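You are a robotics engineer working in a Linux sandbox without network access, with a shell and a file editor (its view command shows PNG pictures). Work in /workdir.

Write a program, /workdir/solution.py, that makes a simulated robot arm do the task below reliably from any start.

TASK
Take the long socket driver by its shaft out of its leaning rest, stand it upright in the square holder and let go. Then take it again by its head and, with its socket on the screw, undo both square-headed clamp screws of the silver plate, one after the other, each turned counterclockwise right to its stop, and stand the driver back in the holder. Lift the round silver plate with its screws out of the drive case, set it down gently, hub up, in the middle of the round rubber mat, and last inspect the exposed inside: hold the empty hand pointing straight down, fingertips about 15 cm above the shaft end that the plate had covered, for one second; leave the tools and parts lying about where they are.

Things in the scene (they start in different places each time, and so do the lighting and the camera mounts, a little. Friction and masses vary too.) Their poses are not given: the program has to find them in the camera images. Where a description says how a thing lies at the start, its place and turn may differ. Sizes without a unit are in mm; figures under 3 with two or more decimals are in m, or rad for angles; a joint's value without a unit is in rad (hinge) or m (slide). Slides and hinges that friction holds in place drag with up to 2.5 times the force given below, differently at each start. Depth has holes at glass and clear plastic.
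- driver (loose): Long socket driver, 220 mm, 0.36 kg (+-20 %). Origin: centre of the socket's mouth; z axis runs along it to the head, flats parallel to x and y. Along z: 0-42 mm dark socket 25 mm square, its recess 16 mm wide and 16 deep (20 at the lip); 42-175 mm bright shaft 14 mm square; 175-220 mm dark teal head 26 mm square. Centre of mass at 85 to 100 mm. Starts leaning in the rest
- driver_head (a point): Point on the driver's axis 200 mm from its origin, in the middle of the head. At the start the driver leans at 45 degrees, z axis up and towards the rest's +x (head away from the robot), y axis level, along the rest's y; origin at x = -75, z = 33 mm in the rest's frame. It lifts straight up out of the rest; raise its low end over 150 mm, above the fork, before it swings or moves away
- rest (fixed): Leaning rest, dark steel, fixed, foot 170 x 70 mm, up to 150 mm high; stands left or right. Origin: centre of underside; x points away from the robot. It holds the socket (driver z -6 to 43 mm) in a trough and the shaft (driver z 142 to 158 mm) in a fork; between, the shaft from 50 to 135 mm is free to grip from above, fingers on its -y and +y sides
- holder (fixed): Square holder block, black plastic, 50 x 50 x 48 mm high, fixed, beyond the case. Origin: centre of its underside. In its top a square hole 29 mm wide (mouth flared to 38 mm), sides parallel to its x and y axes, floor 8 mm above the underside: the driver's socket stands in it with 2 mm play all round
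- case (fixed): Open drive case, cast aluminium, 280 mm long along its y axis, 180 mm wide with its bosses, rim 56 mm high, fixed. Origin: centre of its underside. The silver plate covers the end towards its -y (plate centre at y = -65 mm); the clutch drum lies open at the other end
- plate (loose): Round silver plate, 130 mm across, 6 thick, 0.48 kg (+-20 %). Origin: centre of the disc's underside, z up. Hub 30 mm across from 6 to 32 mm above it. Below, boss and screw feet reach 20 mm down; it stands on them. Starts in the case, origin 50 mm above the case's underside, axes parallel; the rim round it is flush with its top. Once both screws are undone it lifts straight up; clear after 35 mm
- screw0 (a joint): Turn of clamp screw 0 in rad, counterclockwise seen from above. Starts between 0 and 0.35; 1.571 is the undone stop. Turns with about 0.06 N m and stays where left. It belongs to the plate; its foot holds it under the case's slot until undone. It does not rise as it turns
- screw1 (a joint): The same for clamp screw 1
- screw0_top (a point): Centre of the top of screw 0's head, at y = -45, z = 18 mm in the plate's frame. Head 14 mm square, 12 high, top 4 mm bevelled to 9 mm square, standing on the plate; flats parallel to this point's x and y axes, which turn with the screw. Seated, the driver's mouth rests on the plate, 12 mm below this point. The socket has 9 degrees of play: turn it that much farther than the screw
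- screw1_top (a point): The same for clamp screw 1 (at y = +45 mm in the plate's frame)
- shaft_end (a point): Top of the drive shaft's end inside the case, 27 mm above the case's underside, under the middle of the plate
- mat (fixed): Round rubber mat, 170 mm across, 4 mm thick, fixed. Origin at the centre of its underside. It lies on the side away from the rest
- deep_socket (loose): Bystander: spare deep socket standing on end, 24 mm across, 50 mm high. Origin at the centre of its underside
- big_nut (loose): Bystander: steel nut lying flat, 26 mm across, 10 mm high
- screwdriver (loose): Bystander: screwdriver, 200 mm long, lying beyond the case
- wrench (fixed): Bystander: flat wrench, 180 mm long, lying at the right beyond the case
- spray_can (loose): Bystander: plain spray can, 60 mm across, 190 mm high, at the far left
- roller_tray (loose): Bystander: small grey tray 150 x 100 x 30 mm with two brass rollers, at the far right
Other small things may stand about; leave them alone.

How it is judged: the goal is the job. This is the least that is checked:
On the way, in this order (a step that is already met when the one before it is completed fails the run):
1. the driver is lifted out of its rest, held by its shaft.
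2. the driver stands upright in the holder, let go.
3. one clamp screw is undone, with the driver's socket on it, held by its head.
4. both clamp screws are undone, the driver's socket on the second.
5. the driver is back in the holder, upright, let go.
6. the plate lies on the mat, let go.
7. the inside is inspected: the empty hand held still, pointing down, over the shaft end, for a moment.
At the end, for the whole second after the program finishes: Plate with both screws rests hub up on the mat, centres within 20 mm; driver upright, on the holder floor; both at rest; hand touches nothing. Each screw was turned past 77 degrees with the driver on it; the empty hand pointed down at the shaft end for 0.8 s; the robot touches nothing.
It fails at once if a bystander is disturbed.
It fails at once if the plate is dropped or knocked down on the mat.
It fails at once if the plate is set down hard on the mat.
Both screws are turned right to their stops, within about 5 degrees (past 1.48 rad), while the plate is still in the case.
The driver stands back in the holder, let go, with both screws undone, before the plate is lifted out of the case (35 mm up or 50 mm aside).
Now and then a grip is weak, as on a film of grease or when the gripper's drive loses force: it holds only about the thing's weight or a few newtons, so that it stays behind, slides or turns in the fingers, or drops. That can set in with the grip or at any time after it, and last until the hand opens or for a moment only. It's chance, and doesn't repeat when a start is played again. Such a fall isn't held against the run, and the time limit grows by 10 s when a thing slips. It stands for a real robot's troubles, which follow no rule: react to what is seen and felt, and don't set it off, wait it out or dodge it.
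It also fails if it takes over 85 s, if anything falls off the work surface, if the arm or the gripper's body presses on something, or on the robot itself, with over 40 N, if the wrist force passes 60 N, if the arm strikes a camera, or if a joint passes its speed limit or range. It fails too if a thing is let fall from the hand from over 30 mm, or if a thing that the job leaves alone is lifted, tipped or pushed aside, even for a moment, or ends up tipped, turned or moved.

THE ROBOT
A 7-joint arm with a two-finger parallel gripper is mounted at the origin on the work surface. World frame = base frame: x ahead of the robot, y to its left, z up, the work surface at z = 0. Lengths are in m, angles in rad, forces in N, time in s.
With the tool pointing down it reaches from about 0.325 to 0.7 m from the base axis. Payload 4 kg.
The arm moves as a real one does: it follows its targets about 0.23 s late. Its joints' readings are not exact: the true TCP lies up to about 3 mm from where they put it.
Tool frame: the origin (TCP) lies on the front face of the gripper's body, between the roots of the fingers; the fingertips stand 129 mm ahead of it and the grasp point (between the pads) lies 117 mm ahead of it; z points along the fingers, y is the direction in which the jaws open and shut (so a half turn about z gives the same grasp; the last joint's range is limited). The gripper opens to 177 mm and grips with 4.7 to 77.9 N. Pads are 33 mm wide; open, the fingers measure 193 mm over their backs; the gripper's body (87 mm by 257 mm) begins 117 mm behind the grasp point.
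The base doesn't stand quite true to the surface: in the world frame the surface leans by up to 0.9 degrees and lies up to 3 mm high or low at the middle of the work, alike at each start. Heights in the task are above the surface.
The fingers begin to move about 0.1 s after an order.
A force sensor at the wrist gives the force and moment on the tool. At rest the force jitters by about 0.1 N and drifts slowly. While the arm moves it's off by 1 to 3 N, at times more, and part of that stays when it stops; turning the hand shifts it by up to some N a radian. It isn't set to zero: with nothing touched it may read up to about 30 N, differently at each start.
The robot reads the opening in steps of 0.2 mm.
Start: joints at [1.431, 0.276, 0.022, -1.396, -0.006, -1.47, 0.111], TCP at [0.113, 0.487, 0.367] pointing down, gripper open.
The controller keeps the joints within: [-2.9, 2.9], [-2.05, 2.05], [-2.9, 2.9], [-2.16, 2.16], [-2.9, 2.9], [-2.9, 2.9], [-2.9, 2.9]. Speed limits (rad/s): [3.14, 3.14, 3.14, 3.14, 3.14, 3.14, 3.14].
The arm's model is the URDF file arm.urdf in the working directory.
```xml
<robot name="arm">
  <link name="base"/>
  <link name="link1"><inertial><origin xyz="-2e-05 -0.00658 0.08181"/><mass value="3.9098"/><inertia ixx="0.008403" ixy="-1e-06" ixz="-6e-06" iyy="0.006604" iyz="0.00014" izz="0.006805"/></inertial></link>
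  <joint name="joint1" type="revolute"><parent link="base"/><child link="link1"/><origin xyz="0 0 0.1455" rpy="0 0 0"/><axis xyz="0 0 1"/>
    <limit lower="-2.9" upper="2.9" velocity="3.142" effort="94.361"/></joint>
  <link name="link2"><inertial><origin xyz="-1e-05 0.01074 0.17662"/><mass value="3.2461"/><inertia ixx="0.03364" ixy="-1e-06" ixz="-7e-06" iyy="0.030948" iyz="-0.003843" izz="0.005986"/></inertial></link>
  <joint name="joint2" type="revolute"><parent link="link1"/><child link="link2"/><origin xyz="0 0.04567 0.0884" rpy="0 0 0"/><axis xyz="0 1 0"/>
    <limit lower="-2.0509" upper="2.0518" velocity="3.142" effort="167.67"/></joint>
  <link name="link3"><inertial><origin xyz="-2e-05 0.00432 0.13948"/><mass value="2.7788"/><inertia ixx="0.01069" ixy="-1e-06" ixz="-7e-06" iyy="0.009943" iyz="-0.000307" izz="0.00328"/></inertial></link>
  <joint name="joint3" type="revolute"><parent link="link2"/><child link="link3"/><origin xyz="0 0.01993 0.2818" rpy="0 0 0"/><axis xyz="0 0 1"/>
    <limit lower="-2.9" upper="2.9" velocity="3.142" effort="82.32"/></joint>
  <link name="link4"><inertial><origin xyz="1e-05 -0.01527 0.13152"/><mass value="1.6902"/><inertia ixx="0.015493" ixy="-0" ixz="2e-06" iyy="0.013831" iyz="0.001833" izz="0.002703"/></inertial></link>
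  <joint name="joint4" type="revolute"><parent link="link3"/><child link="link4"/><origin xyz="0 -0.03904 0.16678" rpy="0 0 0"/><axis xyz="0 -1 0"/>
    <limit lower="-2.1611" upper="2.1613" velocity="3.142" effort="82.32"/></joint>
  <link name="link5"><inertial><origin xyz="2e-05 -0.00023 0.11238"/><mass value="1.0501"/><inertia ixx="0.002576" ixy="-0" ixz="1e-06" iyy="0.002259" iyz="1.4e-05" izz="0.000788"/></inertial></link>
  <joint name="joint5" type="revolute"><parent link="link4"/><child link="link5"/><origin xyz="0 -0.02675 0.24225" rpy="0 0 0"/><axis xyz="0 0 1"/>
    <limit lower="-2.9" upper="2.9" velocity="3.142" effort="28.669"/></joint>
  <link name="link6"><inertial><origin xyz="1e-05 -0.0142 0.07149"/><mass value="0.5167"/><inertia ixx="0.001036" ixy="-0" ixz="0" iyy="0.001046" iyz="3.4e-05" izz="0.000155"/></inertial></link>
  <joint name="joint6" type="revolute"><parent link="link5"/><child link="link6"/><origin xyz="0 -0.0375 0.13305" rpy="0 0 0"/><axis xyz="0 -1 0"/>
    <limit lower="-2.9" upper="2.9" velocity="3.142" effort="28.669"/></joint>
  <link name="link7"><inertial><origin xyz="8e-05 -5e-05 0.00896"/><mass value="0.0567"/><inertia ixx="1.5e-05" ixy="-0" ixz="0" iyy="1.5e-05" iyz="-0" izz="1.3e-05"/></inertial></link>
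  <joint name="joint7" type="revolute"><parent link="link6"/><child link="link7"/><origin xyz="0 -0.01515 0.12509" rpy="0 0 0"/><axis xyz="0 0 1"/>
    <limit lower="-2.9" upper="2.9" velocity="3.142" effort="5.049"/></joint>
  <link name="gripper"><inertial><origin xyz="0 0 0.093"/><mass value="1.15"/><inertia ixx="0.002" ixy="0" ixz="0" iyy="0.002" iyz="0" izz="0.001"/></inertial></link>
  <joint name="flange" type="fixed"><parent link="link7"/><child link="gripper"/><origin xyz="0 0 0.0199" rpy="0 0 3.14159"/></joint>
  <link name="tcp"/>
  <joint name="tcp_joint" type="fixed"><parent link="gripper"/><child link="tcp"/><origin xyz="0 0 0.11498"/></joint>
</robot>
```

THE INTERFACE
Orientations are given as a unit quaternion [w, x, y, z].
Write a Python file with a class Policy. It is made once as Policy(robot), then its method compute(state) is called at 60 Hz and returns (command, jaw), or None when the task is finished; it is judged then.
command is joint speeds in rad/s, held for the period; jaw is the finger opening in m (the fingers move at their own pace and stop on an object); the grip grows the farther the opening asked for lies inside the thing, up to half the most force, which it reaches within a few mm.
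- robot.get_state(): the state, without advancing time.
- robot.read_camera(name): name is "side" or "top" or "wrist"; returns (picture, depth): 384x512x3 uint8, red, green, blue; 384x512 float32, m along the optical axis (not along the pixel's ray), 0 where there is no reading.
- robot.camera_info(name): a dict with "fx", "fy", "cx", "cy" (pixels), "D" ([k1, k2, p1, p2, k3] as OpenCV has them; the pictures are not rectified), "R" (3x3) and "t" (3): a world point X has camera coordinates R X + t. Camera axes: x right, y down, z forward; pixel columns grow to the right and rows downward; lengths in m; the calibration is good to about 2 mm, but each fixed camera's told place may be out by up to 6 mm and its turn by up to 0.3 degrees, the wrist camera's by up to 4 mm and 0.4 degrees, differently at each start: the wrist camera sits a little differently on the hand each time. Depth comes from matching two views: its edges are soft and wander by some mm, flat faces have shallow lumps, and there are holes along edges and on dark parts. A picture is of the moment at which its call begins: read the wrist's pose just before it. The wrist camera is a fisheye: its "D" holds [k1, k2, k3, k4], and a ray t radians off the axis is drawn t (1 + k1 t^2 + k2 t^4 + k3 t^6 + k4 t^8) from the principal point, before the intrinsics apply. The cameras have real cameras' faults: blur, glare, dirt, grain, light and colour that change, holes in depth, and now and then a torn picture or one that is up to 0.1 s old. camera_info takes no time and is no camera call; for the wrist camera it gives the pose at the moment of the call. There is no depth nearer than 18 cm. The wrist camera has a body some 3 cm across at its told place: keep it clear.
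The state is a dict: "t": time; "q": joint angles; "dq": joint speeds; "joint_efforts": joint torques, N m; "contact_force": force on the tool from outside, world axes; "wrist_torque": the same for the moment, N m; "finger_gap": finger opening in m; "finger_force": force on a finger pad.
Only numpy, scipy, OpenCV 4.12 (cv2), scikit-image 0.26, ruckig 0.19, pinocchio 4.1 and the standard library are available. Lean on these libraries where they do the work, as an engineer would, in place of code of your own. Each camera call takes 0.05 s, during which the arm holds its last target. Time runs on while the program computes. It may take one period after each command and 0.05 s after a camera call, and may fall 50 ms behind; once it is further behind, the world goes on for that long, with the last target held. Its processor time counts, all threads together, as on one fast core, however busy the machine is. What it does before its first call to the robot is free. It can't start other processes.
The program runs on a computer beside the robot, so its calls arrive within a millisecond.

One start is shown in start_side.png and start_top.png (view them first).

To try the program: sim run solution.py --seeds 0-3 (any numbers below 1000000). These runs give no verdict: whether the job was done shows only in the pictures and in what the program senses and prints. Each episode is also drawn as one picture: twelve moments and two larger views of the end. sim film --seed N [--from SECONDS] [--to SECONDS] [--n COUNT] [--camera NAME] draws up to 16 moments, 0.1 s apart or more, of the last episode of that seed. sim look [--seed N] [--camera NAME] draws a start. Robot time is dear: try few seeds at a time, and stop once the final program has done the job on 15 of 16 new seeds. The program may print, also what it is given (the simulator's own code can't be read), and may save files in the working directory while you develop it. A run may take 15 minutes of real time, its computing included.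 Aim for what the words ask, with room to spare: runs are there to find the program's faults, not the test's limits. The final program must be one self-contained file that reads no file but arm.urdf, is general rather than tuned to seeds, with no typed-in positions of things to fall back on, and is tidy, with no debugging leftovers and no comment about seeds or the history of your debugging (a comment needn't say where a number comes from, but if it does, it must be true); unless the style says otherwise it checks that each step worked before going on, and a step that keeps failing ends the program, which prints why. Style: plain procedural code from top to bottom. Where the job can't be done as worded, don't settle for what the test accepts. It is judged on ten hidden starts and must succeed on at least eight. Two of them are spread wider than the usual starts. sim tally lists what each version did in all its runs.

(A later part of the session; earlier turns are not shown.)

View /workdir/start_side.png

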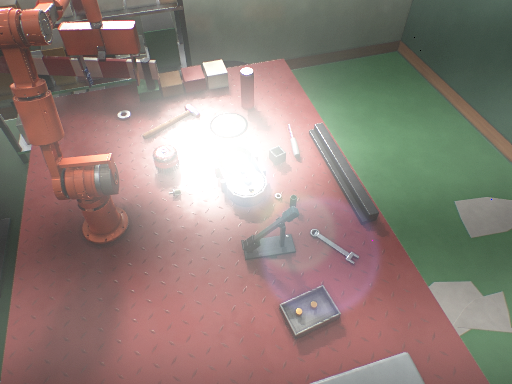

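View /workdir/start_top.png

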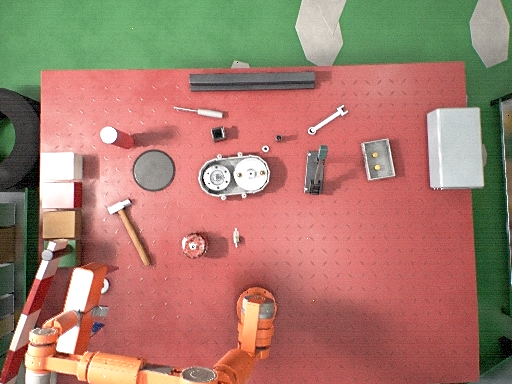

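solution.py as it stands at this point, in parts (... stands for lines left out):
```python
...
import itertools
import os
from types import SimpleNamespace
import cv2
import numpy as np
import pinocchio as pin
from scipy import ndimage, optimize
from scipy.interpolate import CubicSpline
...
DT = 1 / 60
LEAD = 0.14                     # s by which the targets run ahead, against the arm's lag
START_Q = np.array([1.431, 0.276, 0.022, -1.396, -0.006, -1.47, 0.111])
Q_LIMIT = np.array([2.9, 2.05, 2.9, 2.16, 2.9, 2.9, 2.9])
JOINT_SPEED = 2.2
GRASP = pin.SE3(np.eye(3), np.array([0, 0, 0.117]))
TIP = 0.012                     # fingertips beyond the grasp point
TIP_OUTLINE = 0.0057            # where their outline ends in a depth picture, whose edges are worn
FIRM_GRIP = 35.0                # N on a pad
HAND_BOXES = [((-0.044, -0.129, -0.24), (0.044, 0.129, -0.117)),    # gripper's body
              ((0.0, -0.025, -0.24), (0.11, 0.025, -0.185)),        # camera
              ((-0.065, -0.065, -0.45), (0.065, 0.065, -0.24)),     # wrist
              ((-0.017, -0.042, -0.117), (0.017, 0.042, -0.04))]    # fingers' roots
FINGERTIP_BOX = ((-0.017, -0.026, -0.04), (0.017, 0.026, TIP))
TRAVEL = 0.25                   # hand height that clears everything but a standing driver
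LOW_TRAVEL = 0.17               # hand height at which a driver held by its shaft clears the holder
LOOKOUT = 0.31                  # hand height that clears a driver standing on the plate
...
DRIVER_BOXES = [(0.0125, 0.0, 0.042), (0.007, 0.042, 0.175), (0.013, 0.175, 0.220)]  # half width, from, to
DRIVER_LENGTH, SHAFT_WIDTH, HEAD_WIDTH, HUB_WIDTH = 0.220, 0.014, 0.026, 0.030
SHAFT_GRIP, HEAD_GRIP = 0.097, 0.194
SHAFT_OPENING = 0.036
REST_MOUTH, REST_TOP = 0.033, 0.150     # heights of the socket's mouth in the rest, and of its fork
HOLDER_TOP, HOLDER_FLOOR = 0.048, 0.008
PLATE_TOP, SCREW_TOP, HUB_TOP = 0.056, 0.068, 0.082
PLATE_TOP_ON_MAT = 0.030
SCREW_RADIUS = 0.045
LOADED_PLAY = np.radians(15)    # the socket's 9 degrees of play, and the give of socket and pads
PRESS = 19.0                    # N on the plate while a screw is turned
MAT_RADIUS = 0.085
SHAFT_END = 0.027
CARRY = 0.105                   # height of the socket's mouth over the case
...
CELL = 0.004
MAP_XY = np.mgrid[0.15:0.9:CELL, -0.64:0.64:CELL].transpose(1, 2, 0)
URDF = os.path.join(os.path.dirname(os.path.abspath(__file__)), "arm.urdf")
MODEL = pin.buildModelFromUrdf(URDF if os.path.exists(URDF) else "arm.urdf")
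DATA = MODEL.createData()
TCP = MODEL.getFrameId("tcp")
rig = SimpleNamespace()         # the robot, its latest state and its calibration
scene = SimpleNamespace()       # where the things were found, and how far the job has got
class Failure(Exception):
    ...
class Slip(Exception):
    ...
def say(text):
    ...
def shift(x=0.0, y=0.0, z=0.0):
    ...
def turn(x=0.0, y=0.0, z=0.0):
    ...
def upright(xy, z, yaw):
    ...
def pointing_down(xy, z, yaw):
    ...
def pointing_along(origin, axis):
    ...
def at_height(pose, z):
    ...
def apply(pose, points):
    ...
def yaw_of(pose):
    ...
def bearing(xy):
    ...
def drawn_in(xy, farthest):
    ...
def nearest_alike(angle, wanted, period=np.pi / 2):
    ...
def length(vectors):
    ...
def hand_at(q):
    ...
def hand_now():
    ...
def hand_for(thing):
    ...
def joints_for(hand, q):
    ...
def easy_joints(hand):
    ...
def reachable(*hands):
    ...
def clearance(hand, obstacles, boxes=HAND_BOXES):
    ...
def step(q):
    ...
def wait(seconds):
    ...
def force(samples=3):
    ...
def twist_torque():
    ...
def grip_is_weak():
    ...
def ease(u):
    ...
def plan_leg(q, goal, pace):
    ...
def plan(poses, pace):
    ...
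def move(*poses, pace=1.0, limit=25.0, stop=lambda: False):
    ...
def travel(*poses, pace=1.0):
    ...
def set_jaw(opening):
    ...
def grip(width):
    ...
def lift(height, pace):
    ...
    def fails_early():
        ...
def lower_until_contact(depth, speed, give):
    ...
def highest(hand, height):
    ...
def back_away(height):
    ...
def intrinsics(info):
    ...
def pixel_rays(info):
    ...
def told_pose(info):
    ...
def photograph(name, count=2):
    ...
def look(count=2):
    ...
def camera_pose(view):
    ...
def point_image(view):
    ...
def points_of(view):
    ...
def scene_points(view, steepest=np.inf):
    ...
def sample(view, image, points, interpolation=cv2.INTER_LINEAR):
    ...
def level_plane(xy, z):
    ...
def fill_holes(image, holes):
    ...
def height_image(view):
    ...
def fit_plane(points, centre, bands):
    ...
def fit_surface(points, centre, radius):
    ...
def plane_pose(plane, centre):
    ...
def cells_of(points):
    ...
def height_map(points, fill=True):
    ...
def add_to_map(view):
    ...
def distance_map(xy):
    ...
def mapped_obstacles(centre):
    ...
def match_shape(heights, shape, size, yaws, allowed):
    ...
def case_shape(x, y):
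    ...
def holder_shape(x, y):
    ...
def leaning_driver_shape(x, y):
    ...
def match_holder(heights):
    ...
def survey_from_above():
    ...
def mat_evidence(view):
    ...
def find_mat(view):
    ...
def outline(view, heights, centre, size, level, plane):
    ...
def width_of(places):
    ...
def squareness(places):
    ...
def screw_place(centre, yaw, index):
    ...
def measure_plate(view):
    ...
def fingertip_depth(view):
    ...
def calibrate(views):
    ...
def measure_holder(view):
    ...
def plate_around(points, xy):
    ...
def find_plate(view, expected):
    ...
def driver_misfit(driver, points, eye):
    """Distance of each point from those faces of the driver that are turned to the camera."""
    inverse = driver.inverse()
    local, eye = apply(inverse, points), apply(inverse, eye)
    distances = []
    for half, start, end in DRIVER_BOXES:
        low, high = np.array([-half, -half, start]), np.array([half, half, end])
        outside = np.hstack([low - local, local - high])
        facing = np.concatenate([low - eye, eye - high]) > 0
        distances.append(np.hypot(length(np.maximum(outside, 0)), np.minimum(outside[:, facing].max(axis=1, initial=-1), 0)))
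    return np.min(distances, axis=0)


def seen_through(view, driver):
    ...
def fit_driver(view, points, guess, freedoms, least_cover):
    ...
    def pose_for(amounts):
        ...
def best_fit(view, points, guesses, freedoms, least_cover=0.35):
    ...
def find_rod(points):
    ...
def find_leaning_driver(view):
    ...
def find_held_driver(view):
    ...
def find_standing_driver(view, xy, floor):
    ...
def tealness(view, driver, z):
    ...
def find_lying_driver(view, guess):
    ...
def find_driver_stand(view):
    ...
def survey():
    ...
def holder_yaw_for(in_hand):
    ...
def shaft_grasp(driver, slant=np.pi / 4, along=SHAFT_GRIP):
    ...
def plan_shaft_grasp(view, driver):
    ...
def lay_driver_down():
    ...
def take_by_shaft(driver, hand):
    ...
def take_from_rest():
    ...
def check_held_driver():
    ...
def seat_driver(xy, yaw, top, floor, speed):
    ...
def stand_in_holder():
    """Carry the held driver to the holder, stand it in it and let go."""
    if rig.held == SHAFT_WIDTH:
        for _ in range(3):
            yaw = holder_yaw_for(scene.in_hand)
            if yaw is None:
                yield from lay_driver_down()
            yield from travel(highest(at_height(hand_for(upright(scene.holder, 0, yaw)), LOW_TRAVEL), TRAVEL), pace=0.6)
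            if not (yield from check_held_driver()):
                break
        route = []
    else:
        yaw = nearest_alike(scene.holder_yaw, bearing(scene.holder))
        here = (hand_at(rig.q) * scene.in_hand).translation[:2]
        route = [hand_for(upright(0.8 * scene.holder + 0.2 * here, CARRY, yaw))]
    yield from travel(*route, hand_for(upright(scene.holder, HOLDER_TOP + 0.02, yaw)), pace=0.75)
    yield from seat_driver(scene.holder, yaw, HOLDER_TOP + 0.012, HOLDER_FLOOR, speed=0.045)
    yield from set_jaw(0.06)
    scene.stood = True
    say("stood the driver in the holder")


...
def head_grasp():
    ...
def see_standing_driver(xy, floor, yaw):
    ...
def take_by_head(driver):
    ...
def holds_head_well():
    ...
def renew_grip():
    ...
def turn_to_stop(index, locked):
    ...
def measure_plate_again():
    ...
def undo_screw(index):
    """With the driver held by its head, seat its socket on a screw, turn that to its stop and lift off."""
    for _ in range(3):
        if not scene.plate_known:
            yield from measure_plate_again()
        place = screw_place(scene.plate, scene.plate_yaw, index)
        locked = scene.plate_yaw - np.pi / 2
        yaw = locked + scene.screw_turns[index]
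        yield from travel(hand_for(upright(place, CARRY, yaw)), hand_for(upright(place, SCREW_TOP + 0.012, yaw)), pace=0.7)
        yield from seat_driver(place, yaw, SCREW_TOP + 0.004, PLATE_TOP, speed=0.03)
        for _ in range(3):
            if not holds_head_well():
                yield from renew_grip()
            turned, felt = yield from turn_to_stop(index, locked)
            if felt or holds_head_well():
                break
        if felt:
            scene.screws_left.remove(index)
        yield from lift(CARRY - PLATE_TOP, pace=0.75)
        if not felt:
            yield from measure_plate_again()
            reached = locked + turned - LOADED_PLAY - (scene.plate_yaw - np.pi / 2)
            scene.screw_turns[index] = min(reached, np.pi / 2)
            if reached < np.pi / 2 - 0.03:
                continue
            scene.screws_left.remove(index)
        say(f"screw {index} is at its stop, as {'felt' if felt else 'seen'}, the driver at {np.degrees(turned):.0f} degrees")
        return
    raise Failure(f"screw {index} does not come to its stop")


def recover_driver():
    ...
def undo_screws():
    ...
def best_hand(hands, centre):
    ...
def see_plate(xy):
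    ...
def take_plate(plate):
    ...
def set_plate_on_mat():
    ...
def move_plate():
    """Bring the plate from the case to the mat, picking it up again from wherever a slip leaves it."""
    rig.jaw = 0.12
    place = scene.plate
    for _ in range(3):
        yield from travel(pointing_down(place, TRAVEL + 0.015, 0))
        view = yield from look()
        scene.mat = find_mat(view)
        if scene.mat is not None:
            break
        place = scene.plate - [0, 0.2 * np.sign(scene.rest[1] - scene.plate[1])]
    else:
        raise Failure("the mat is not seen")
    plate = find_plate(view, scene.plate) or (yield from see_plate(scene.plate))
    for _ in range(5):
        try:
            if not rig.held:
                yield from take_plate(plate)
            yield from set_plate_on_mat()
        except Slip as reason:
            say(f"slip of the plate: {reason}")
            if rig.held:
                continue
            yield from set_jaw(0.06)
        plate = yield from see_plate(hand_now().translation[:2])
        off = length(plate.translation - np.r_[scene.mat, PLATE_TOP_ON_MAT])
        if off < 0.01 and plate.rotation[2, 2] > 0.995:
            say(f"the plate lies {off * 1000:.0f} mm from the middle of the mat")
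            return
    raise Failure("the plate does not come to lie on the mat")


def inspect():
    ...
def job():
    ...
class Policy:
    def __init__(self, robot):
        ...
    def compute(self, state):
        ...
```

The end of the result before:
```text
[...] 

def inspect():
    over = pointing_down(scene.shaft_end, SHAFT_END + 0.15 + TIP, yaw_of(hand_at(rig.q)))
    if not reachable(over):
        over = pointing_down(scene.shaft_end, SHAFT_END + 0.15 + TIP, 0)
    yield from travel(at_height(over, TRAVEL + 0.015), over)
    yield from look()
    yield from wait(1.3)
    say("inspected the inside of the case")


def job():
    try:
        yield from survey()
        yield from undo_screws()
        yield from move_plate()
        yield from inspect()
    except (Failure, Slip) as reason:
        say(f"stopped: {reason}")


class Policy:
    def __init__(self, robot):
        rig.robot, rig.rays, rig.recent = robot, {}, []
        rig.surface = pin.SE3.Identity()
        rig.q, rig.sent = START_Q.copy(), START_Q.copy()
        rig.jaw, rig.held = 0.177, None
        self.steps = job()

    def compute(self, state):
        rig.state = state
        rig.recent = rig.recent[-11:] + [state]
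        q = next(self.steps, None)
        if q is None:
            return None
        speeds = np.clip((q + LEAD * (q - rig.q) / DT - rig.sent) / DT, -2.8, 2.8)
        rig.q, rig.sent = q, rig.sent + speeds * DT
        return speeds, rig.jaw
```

```bash
cd /workdir && cat dev/ed.py; awk 'length>120{print FILENAME": "FNR": "length}' solution.py; python - <<'E'
import ast,re
s=open('solution.py').read()
t=ast.parse(s)
names=[]
for n in t.body:
    if isinstance(n,ast.FunctionDef): names.append(n.name)
    if isinstance(n,ast.Assign):
        for x in ast.walk(n.targets[0]):
            if isinstance(x,ast.Name): names.append(x.id)
for n in names:
    if len(re.findall(r'\b'+n+r'\b',s))<2: print('unused',n)
E
cat dev/hook.py; cat dev/run.py; sim tally | tail -30
```

```text
def edit(pairs):
    s=open('/workdir/solution.py').read()
    for a,b in pairs:
        if isinstance(a,tuple):
            i=s.index(a[0]);j=s.index(a[1],i);s=s[:i]+b+s[j:]
        else:
            assert s.count(a)==1,(s.count(a),a);s=s.replace(a,b)
    open('/workdir/solution.py','w').write(s)
solution.py: 704: 125
solution.py: 1168: 123
solution.py: 1186: 125
import json,random
cfg=json.load(open('/workdir/dev/inject.json'))
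inj=dict(at=None,plan=None)
if cfg['drops']:
    m,a,b=random.SystemRandom().choice(cfg['drops']);inj['plan']=(m,random.SystemRandom().uniform(a,b))
_say=S.say
def say(t):
    _say(t)
    if inj['plan'] and inj['at'] is None and inj['plan'][0] in t:
        inj['at']=S.rig.state['t']+inj['plan'][1];print('   INJECT drop at %.1f'%inj['at'])
S.say=say
_c=S.Policy.compute
def compute(s,st):
    r=_c(s,st)
    if r is not None and inj['at'] and inj['at']<st['t']<inj['at']+.3:
        inj.setdefault('w',st['finger_gap']+.006)
        return r[0],inj['w']
    return r
S.Policy.compute=compute
_in=S.inspect
def inspect():
    yield from _in()
    if cfg['closeup']:
        y=S.yaw_of(S.hand_at(S.rig.q));S.rig.jaw=.17
        yield from S.travel(S.pointing_down(S.scene.shaft_end,.27,y),S.pointing_down(S.scene.mat,.27,y),S.pointing_down(S.scene.mat,.13,y))
        yield from S.look(4)
S.inspect=inspect
import sys,subprocess,re,os
out=subprocess.run(['sim','run',sys.argv[1],'--seeds',sys.argv[2]],capture_output=True,text=True);o=out.stdout+out.stderr
for l in o.splitlines():
    m=re.match(r'seed (\d+):',l)
    if m: seed=m[1]
    if l.strip().endswith('.pkl'): os.rename(l.strip(),f'/workdir/data/{sys.argv[3]}{seed}.pkl');continue
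    print(l)
version 1, dev/cap0.py: 2 runs, on seeds 0-1; peak wrist force 0 N, highest fall 0 mm, largest shift of a thing to be left alone 0 mm
version 2, dev/cap0.py: 12 runs, on seeds 0-11; peak wrist force 0 N, highest fall 0 mm, largest shift of a thing to be left alone 0 mm
version 3, dev/survey.py: 4 runs, on seeds 0,6,9,11; peak wrist force 2 N, highest fall 0 mm, largest shift of a thing to be left alone 0 mm
version 4, dev/logged.py: 34 runs, on seeds 0-23; peak wrist force 41 N, highest fall 294 mm, largest shift of a thing to be left alone 195 mm
The program as it stands hasn't run.
```

```bash
cd /workdir && python - <<'E'
import sys;sys.path.insert(0,'dev')
from ed import edit
edit([
("        distances.append(np.hypot(length(np.maximum(outside, 0)), np.minimum(outside[:, facing].max(axis=1, initial=-1), 0)))\n",
 "        sunk = np.minimum(outside[:, facing].max(axis=1, initial=-1), 0)\n        distances.append(np.hypot(length(np.maximum(outside, 0)), sunk))\n"),
("        yield from travel(hand_for(upright(place, CARRY, yaw)), hand_for(upright(place, SCREW_TOP + 0.012, yaw)), pace=0.7)\n",
 "        yield from travel(*(hand_for(upright(place, z, yaw)) for z in (CARRY, SCREW_TOP + 0.012)), pace=0.7)\n"),
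("""        say(f"screw {index} is at its stop, as {'felt' if felt else 'seen'}, the driver at {np.degrees(turned):.0f} degrees")\n""",
 """        say(f"screw {index} is {'felt' if felt else 'seen'} to be at its stop, driver at {np.degrees(turned):.0f} deg")\n"""),
("    yield from set_jaw(0.06)\n    scene.stood = True\n","    yield from set_jaw(0.06)\n"),
])
E
awk 'length>120' solution.py; cat dev/logged.py; sim run solution.py --seeds 100-103
```

```text
import sys,pickle,time,traceback,os
sys.path.insert(0,'/workdir')
import numpy as np
import solution as S
np.set_printoptions(precision=4,suppress=True,linewidth=170)
views=[];log=[];marks=[]
_ph=S.photograph
def ph(n,c=2):
    v=_ph(n,c)
    d=dict(vars(v));d['picture']=v.picture.astype(np.uint8);d['t']=S.rig.state['t']
    d['surface']=S.rig.surface.homogeneous.copy();d['mount']=S.rig.mount.homogeneous.copy() if hasattr(S.rig,'mount') else None
    d['scene']={k:(x.homogeneous.copy() if hasattr(x,'homogeneous') else x) for k,x in vars(S.scene).items() if k not in('top','side') and not hasattr(x,'depth')}
    views.append(d);return v
S.photograph=ph
if os.path.exists('/workdir/dev/hook.py'): exec(open('/workdir/dev/hook.py').read())
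class Policy(S.Policy):
    def compute(s,st):
        try: r=super().compute(st)
        except Exception: traceback.print_exc(file=sys.stdout); r=None
        log.append((st,S.rig.q,S.rig.jaw))
        if r is None or st['t']>84.5 and not getattr(s,'d',0):
            s.d=1
            fn='/workdir/data/l_%d_%d.pkl'%(time.time()*1000%1e8,os.getpid());pickle.dump((log,views),open(fn,'wb'));print(fn)
        return r
seed 100: ran (59.43 s, 0.24 s of it while the program computed)
  peaks (forces smoothed over 0.04 s; joint_speed as a share of its limit): {'wrist_N': 18.89, 'joint_speed': 0.71}
  printed:
      7.4 s  measured the plate, its screws and the holder
     12.3 s  holding the driver by its shaft
     19.7 s  stood the driver in the holder
     24.4 s  holding the driver by its head
     31.4 s  screw 1 is felt to be at its stop, driver at 107 deg
     37.9 s  screw 0 is felt to be at its stop, driver at 106 deg
     42.3 s  stood the driver in the holder
     48.5 s  holding the plate
     53.5 s  set the plate down
     55.0 s  the plate lies 2 mm from the middle of the mat
     58.1 s  inspected the inside of the case
seed 101: ran (56.67 s, 0.23 s of it while the program computed)
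  peaks (forces smoothed over 0.04 s; joint_speed as a share of its limit): {'wrist_N': 20.45, 'joint_speed': 0.72}
  printed:
      7.5 s  measured the plate, its screws and the holder
     12.3 s  holding the driver by its shaft
     18.2 s  stood the driver in the holder
     22.8 s  holding the driver by its head
     29.1 s  screw 1 is felt to be at its stop, driver at 106 deg
     35.2 s  screw 0 is felt to be at its stop, driver at 106 deg
     39.6 s  stood the driver in the holder
     45.9 s  holding the plate
     50.7 s  set the plate down
     52.3 s  the plate lies 2 mm from the middle of the mat
     55.4 s  inspected the inside of the case
seed 102: ran (57.33 s, 0.19 s of it while the program computed)
  peaks (forces smoothed over 0.04 s; joint_speed as a share of its limit): {'wrist_N': 18.17, 'joint_speed': 0.71}
  printed:
      7.4 s  measured the plate, its screws and the holder
     12.4 s  holding the driver by its shaft
     18.3 s  stood the driver in the holder
     22.9 s  holding the driver by its head
     29.4 s  screw 1 is felt to be at its stop, driver at 106 deg
     35.8 s  screw 0 is felt to be at its stop, driver at 108 deg
     40.2 s  stood the driver in the holder
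     46.5 s  holding the plate
     51.4 s  set the plate down
     52.9 s  the plate lies 2 mm from the middle of the mat
     56.0 s  inspected the inside of the case
seed 103: ran (56.58 s, 0.2 s of it while the program computed)
  peaks (forces smoothed over 0.04 s; joint_speed as a share of its limit): {'wrist_N': 19.96, 'joint_speed': 0.73}
  printed:
      7.3 s  measured the plate, its screws and the holder
     11.7 s  holding the driver by its shaft
     17.7 s  stood the driver in the holder
     22.3 s  holding the driver by its head
     28.9 s  screw 1 is felt to be at its stop, driver at 106 deg
     35.3 s  screw 0 is felt to be at its stop, driver at 106 deg
     39.7 s  stood the driver in the holder
     46.0 s  holding the plate
     50.6 s  set the plate down
     52.2 s  the plate lies 3 mm from the middle of the mat
     55.3 s  inspected the inside of the case
seed 100 drawn, picture: /workdir/pics/film_56_100.png
seed 101 drawn, picture: /workdir/pics/film_56_101.png
seed 102 drawn, picture: /workdir/pics/film_56_102.png
seed 103 drawn, picture: /workdir/pics/film_56_103.png
4 run
```

View /workdir/pics/film_56_100.png

```bash
cd /workdir && sim tally | tail -2
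```

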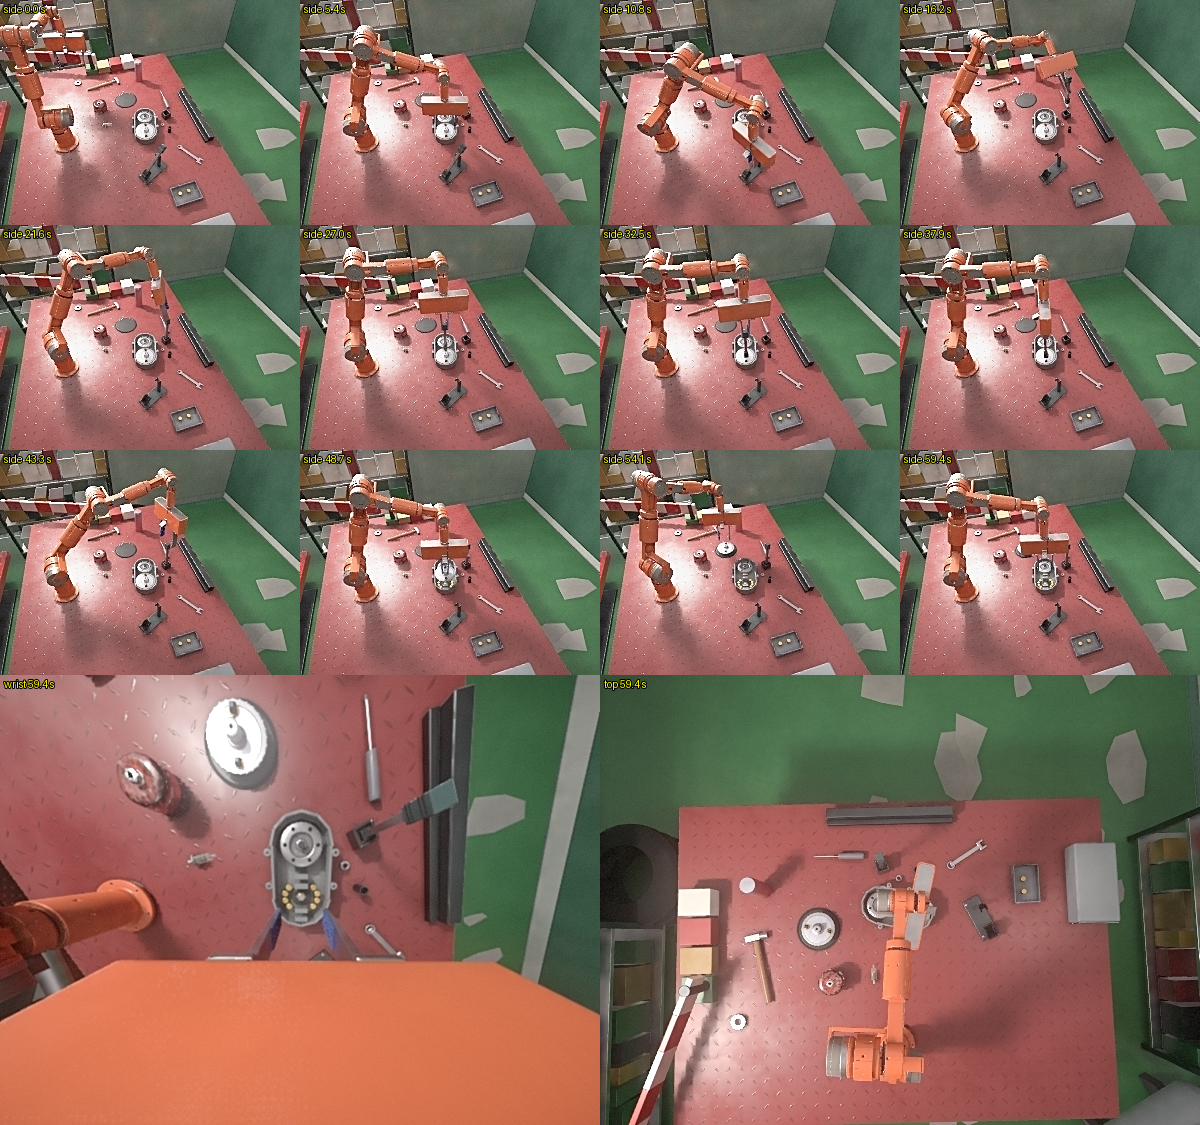

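```text
version 4, dev/logged.py: 34 runs, on seeds 0-23; peak wrist force 41 N, highest fall 294 mm, largest shift of a thing to be left alone 195 mm
version 5, solution.py as it stands: 4 runs, on seeds 100-103; peak wrist force 20 N, highest fall 0 mm, largest shift of a thing to be left alone 0 mm
```

```bash
cd /workdir && sim run solution.py --seeds 104-109; sim tally | tail -1
```

```text
seed 104: ran (57.28 s, 0.24 s of it while the program computed)
  peaks (forces smoothed over 0.04 s; joint_speed as a share of its limit): {'wrist_N': 19.09, 'joint_speed': 0.74}
  printed:
      7.4 s  measured the plate, its screws and the holder
     12.2 s  holding the driver by its shaft
     19.2 s  stood the driver in the holder
     23.9 s  holding the driver by its head
     30.3 s  screw 1 is felt to be at its stop, driver at 108 deg
     36.6 s  screw 0 is felt to be at its stop, driver at 106 deg
     40.9 s  stood the driver in the holder
     47.2 s  holding the plate
     51.6 s  set the plate down
     53.1 s  the plate lies 1 mm from the middle of the mat
     56.0 s  inspected the inside of the case
seed 105: ran (57.28 s, 0.19 s of it while the program computed)
  peaks (forces smoothed over 0.04 s; joint_speed as a share of its limit): {'wrist_N': 20.37, 'joint_speed': 0.73}
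  printed:
      7.4 s  measured the plate, its screws and the holder
     12.2 s  holding the driver by its shaft
     17.9 s  stood the driver in the holder
     22.4 s  holding the driver by its head
     28.9 s  screw 1 is felt to be at its stop, driver at 106 deg
     35.3 s  screw 0 is felt to be at its stop, driver at 107 deg
     39.6 s  stood the driver in the holder
     46.0 s  holding the plate
     51.2 s  set the plate down
     52.7 s  the plate lies 3 mm from the middle of the mat
     56.0 s  inspected the inside of the case
seed 106: ran (57.64 s, 0.24 s of it while the program computed)
  peaks (forces smoothed over 0.04 s; joint_speed as a share of its limit): {'wrist_N': 20.49, 'joint_speed': 0.71}
  printed:
      7.2 s  measured the plate, its screws and the holder
     12.3 s  holding the driver by its shaft
     18.4 s  stood the driver in the holder
     23.0 s  holding the driver by its head
     29.7 s  screw 1 is felt to be at its stop, driver at 107 deg
     36.0 s  screw 0 is felt to be at its stop, driver at 107 deg
     40.5 s  stood the driver in the holder
     46.9 s  holding the plate
     51.7 s  set the plate down
     53.2 s  the plate lies 3 mm from the middle of the mat
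     56.3 s  inspected the inside of the case
seed 107: ran (56.32 s, 0.25 s of it while the program computed)
  peaks (forces smoothed over 0.04 s; joint_speed as a share of its limit): {'wrist_N': 19.7, 'joint_speed': 0.71}
  printed:
      7.6 s  measured the plate, its screws and the holder
     12.4 s  holding the driver by its shaft
     18.1 s  stood the driver in the holder
     22.8 s  holding the driver by its head
     29.2 s  screw 1 is felt to be at its stop, driver at 106 deg
     35.6 s  screw 0 is felt to be at its stop, driver at 106 deg
     40.0 s  stood the driver in the holder
     46.2 s  holding the plate
     50.6 s  set the plate down
     52.1 s  the plate lies 3 mm from the middle of the mat
     55.0 s  inspected the inside of the case
seed 108: ran (56.9 s, 0.23 s of it while the program computed)
  peaks (forces smoothed over 0.04 s; joint_speed as a share of its limit): {'wrist_N': 17.2, 'joint_speed': 0.72}
  printed:
      7.3 s  measured the plate, its screws and the holder
     12.1 s  holding the driver by its shaft
     18.6 s  stood the driver in the holder
     23.2 s  holding the driver by its head
     29.7 s  screw 1 is felt to be at its stop, driver at 106 deg
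     36.1 s  screw 0 is felt to be at its stop, driver at 107 deg
     40.5 s  stood the driver in the holder
     46.8 s  holding the plate
     51.2 s  set the plate down
     52.7 s  the plate lies 1 mm from the middle of the mat
     55.6 s  inspected the inside of the case
seed 109: ran (56.89 s, 0.23 s of it while the program computed)
  peaks (forces smoothed over 0.04 s; joint_speed as a share of its limit): {'wrist_N': 19.37, 'joint_speed': 0.71}
  printed:
      7.4 s  measured the plate, its screws and the holder
     12.4 s  holding the driver by its shaft
     18.2 s  stood the driver in the holder
     22.9 s  holding the driver by its head
     29.2 s  screw 1 is felt to be at its stop, driver at 106 deg
     35.4 s  screw 0 is felt to be at its stop, driver at 106 deg
     39.8 s  stood the driver in the holder
     46.2 s  holding the plate
     51.0 s  set the plate down
     52.5 s  the plate lies 1 mm from the middle of the mat
     55.6 s  inspected the inside of the case
seed 104 drawn, picture: /workdir/pics/film_62_104.png
seed 105 drawn, picture: /workdir/pics/film_62_105.png
seed 106 drawn, picture: /workdir/pics/film_62_106.png
seed 107 drawn, picture: /workdir/pics/film_62_107.png
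seed 108 drawn, picture: /workdir/pics/film_62_108.png
seed 109 drawn, picture: /workdir/pics/film_62_109.png
6 run
version 5, solution.py as it stands: 10 runs, on seeds 100-109; peak wrist force 20 N, highest fall 0 mm, largest shift of a thing to be left alone 0 mm
```

```bash
cd /workdir && sim run solution.py --seeds 110-115; sim tally | tail -1
```

```text
seed 110: ran (65.27 s, 0.55 s of it while the program computed)
  peaks (forces smoothed over 0.04 s; joint_speed as a share of its limit): {'wrist_N': 17.49, 'joint_speed': 0.73}
  printed:
      7.0 s  measured the plate, its screws and the holder
     11.8 s  slip of the driver: the grip is weak
     15.6 s  found the driver again
     19.0 s  holding the driver by its shaft
     24.9 s  stood the driver in the holder
     29.6 s  holding the driver by its head
     37.4 s  screw 1 is felt to be at its stop, driver at 106 deg
     43.7 s  screw 0 is felt to be at its stop, driver at 107 deg
     48.0 s  stood the driver in the holder
     54.5 s  holding the plate
     59.3 s  set the plate down
     60.9 s  the plate lies 3 mm from the middle of the mat
     64.0 s  inspected the inside of the case
seed 111: ran (56.26 s, 0.24 s of it while the program computed)
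  peaks (forces smoothed over 0.04 s; joint_speed as a share of its limit): {'wrist_N': 19.9, 'joint_speed': 0.73}
  printed:
      7.2 s  measured the plate, its screws and the holder
     11.7 s  holding the driver by its shaft
     17.9 s  stood the driver in the holder
     22.6 s  holding the driver by its head
     29.1 s  screw 1 is felt to be at its stop, driver at 107 deg
     35.5 s  screw 0 is felt to be at its stop, driver at 106 deg
     39.8 s  stood the driver in the holder
     46.2 s  holding the plate
     50.6 s  set the plate down
     52.1 s  the plate lies 3 mm from the middle of the mat
     55.0 s  inspected the inside of the case
seed 112: ran (63.68 s, 0.47 s of it while the program computed)
  peaks (forces smoothed over 0.04 s; joint_speed as a share of its limit): {'wrist_N': 20.11, 'joint_speed': 0.73}
  printed:
      7.3 s  measured the plate, its screws and the holder
     11.4 s  slip of the driver: the grip is weak
     15.0 s  found the driver again
     18.2 s  holding the driver by its shaft
     24.2 s  stood the driver in the holder
     28.8 s  holding the driver by its head
     36.7 s  screw 1 is felt to be at its stop, driver at 106 deg
     43.1 s  screw 0 is felt to be at its stop, driver at 107 deg
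     47.5 s  stood the driver in the holder
     53.6 s  holding the plate
     58.0 s  set the plate down
     59.5 s  the plate lies 2 mm from the middle of the mat
     62.4 s  inspected the inside of the case
seed 113: ran (57.82 s, 0.25 s of it while the program computed)
  peaks (forces smoothed over 0.04 s; joint_speed as a share of its limit): {'wrist_N': 19.26, 'joint_speed': 0.72}
  printed:
      7.6 s  measured the plate, its screws and the holder
     12.6 s  holding the driver by its shaft
     18.5 s  stood the driver in the holder
     23.1 s  holding the driver by its head
     29.4 s  screw 1 is felt to be at its stop, driver at 106 deg
     35.8 s  screw 0 is felt to be at its stop, driver at 106 deg
     40.2 s  stood the driver in the holder
     46.5 s  holding the plate
     51.7 s  set the plate down
     53.2 s  the plate lies 3 mm from the middle of the mat
     56.5 s  inspected the inside of the case
seed 114: ran (56.59 s, 0.19 s of it while the program computed)
  peaks (forces smoothed over 0.04 s; joint_speed as a share of its limit): {'wrist_N': 20.51, 'joint_speed': 0.73}
  printed:
      7.2 s  measured the plate, its screws and the holder
     12.1 s  holding the driver by its shaft
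     17.8 s  stood the driver in the holder
     22.3 s  holding the driver by its head
     28.6 s  screw 1 is felt to be at its stop, driver at 106 deg
     35.1 s  screw 0 is felt to be at its stop, driver at 106 deg
     39.4 s  stood the driver in the holder
     45.8 s  holding the plate
     50.6 s  set the plate down
     52.2 s  the plate lies 3 mm from the middle of the mat
     55.3 s  inspected the inside of the case
seed 115: ran (57.03 s, 0.2 s of it while the program computed)
  peaks (forces smoothed over 0.04 s; joint_speed as a share of its limit): {'wrist_N': 20.89, 'joint_speed': 0.73}
  printed:
      7.5 s  measured the plate, its screws and the holder
     12.2 s  holding the driver by its shaft
     18.7 s  stood the driver in the holder
     23.4 s  holding the driver by its head
     29.6 s  screw 1 is felt to be at its stop, driver at 106 deg
     36.2 s  screw 0 is felt to be at its stop, driver at 106 deg
     40.5 s  stood the driver in the holder
     46.7 s  holding the plate
     51.2 s  set the plate down
     52.7 s  the plate lies 3 mm from the middle of the mat
     55.7 s  inspected the inside of the case
seed 110 drawn, picture: /workdir/pics/film_68_110.png
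seed 111 drawn, picture: /workdir/pics/film_68_111.png
seed 112 drawn, picture: /workdir/pics/film_68_112.png
seed 113 drawn, picture: /workdir/pics/film_68_113.png
seed 114 drawn, picture: /workdir/pics/film_68_114.png
seed 115 drawn, picture: /workdir/pics/film_68_115.png
6 run
version 5, solution.py as it stands: 16 runs, on seeds 100-115; peak wrist force 21 N, highest fall 0 mm, largest shift of a thing to be left alone 0 mm
```

```bash
cd /workdir && python - <<'E'
import cv2,glob,numpy as np
ims=[]
for s in range(100,116):
    f=sorted(glob.glob(f'pics/film_*_{s}.png'))[-1];im=cv2.imread(f)
    c=im[675:675+300,:600].copy();cv2.putText(c,str(s),(480,30),0,1,(0,255,255),2);ims.append(cv2.resize(c,(500,250)))
cv2.imwrite('pics/ends.png',np.vstack([np.hstack(ims[i:i+4]) for i in range(0,16,4)]))
E
grep -n -i -E "seed|debug|dbg|todo" solution.py; grep -n "open(" solution.py
```

View /workdir/pics/ends.png

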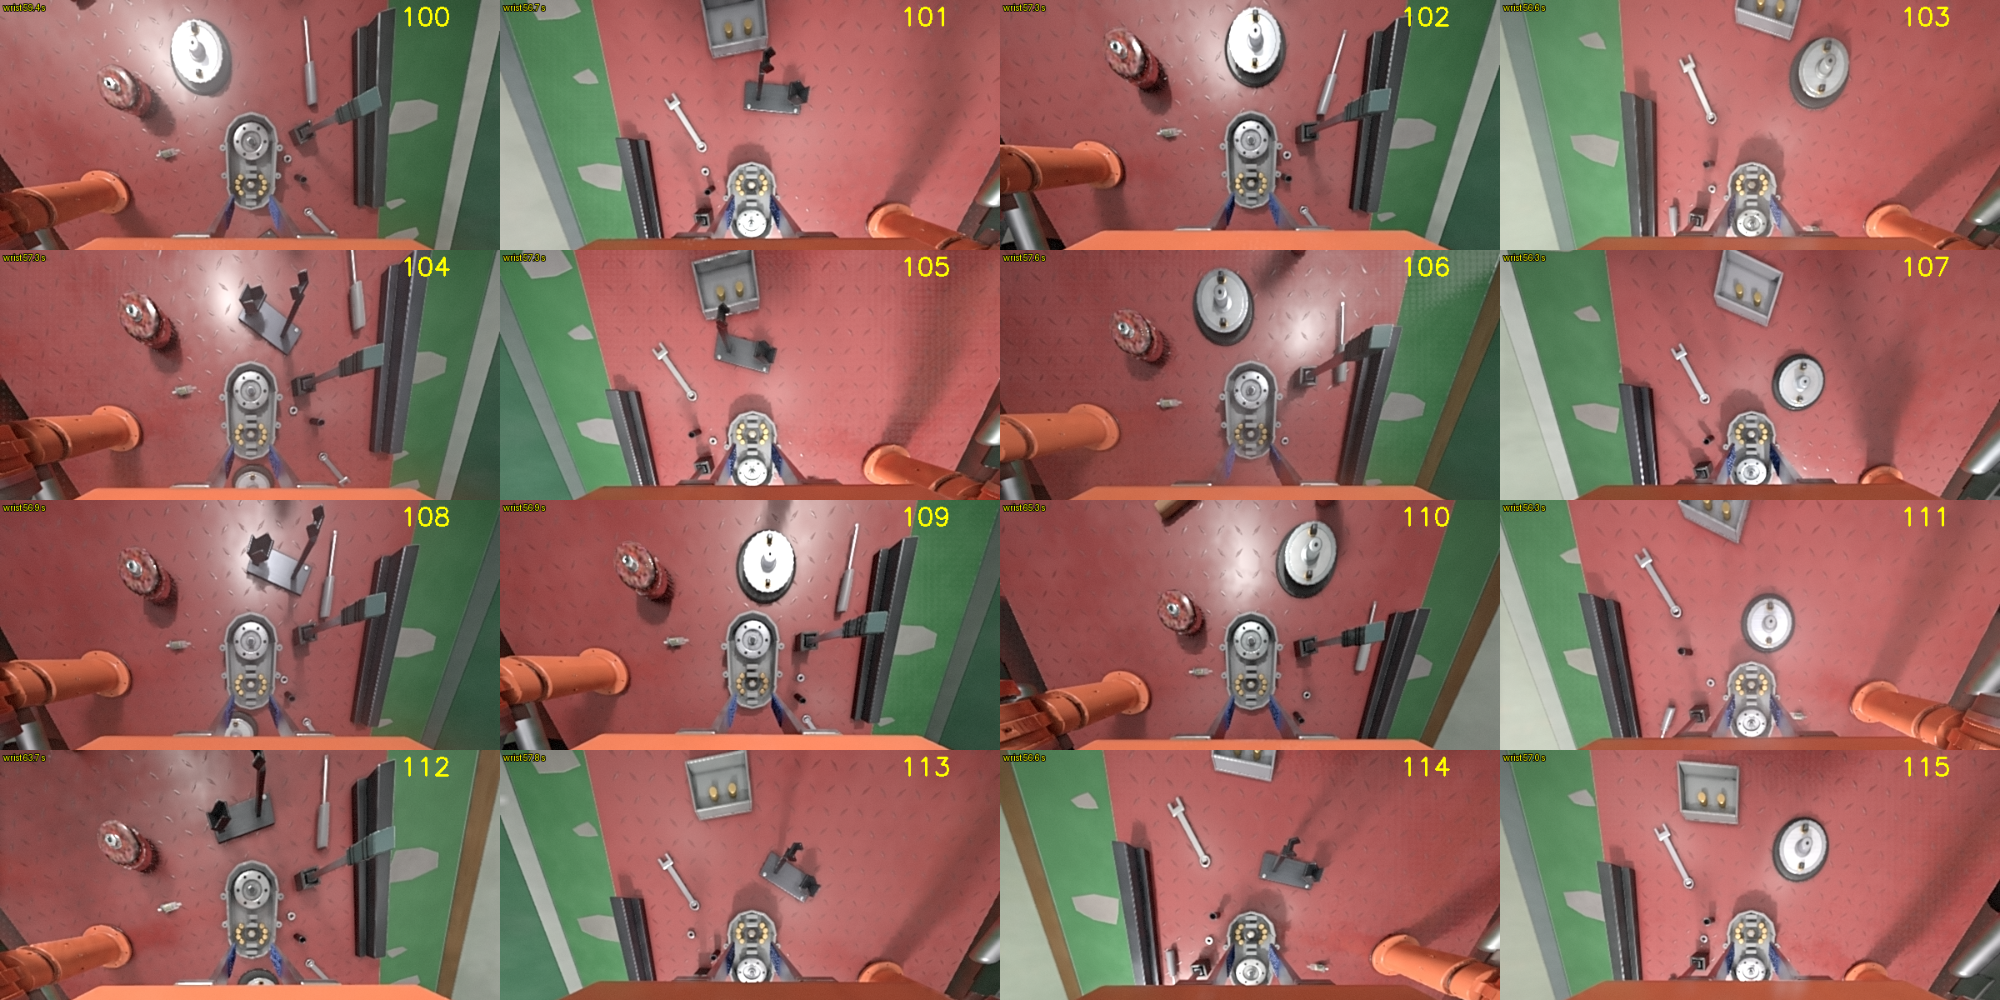

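```bash
cd /workdir && python - <<'E'
import cv2,glob,numpy as np
ims=[]
for s in range(100,116):
    f=sorted(glob.glob(f'pics/film_*_{s}.png'))[-1];im=cv2.imread(f)
    c=cv2.resize(im[675+120:675+340,720:1080],(500,305));cv2.putText(c,str(s),(420,30),0,1,(0,255,255),2);ims.append(c)
cv2.imwrite('pics/ends.png',np.vstack([np.hstack(ims[i:i+4]) for i in range(0,16,4)]))
E
```

View /workdir/pics/ends.png

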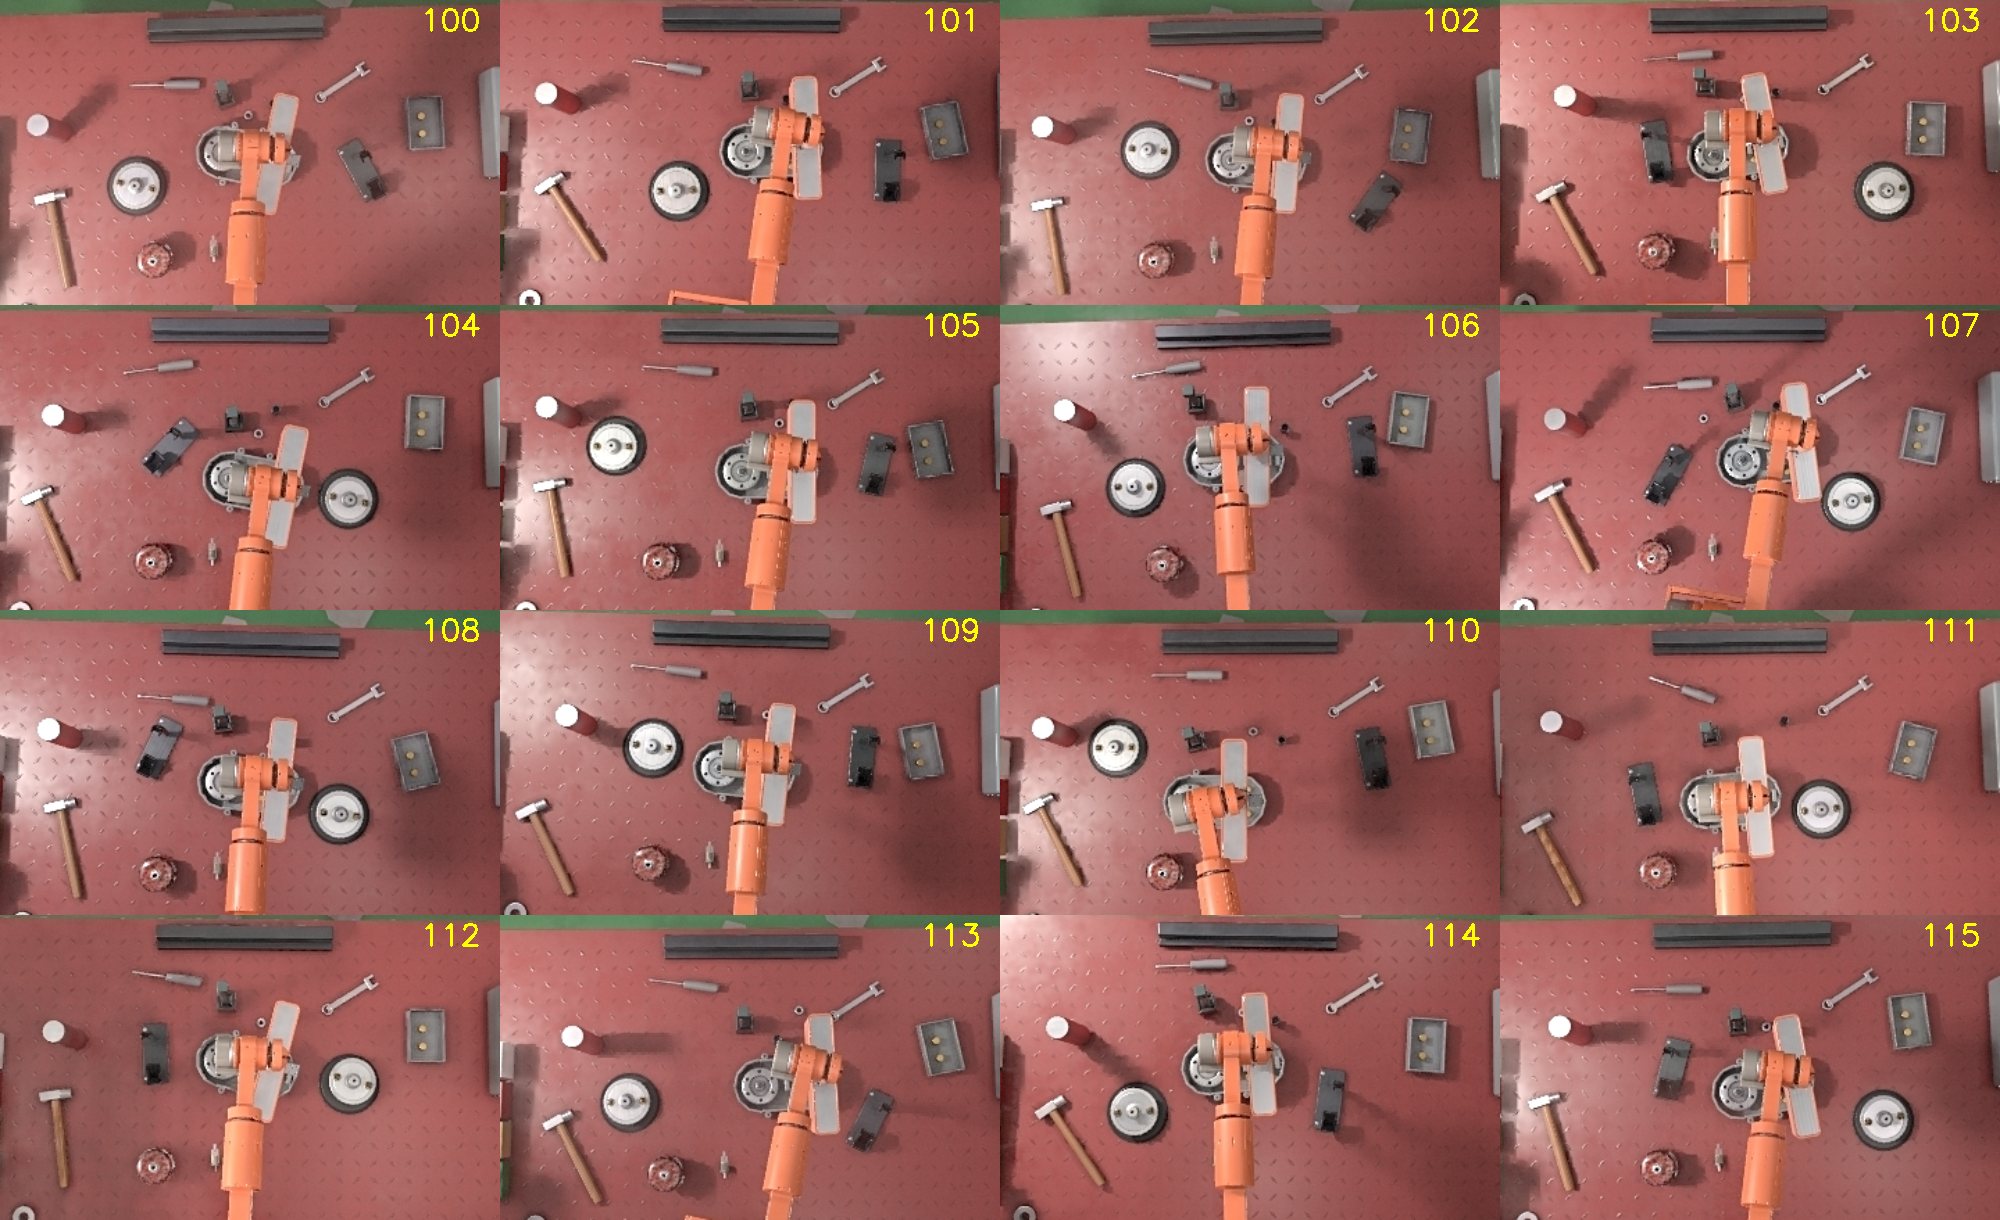

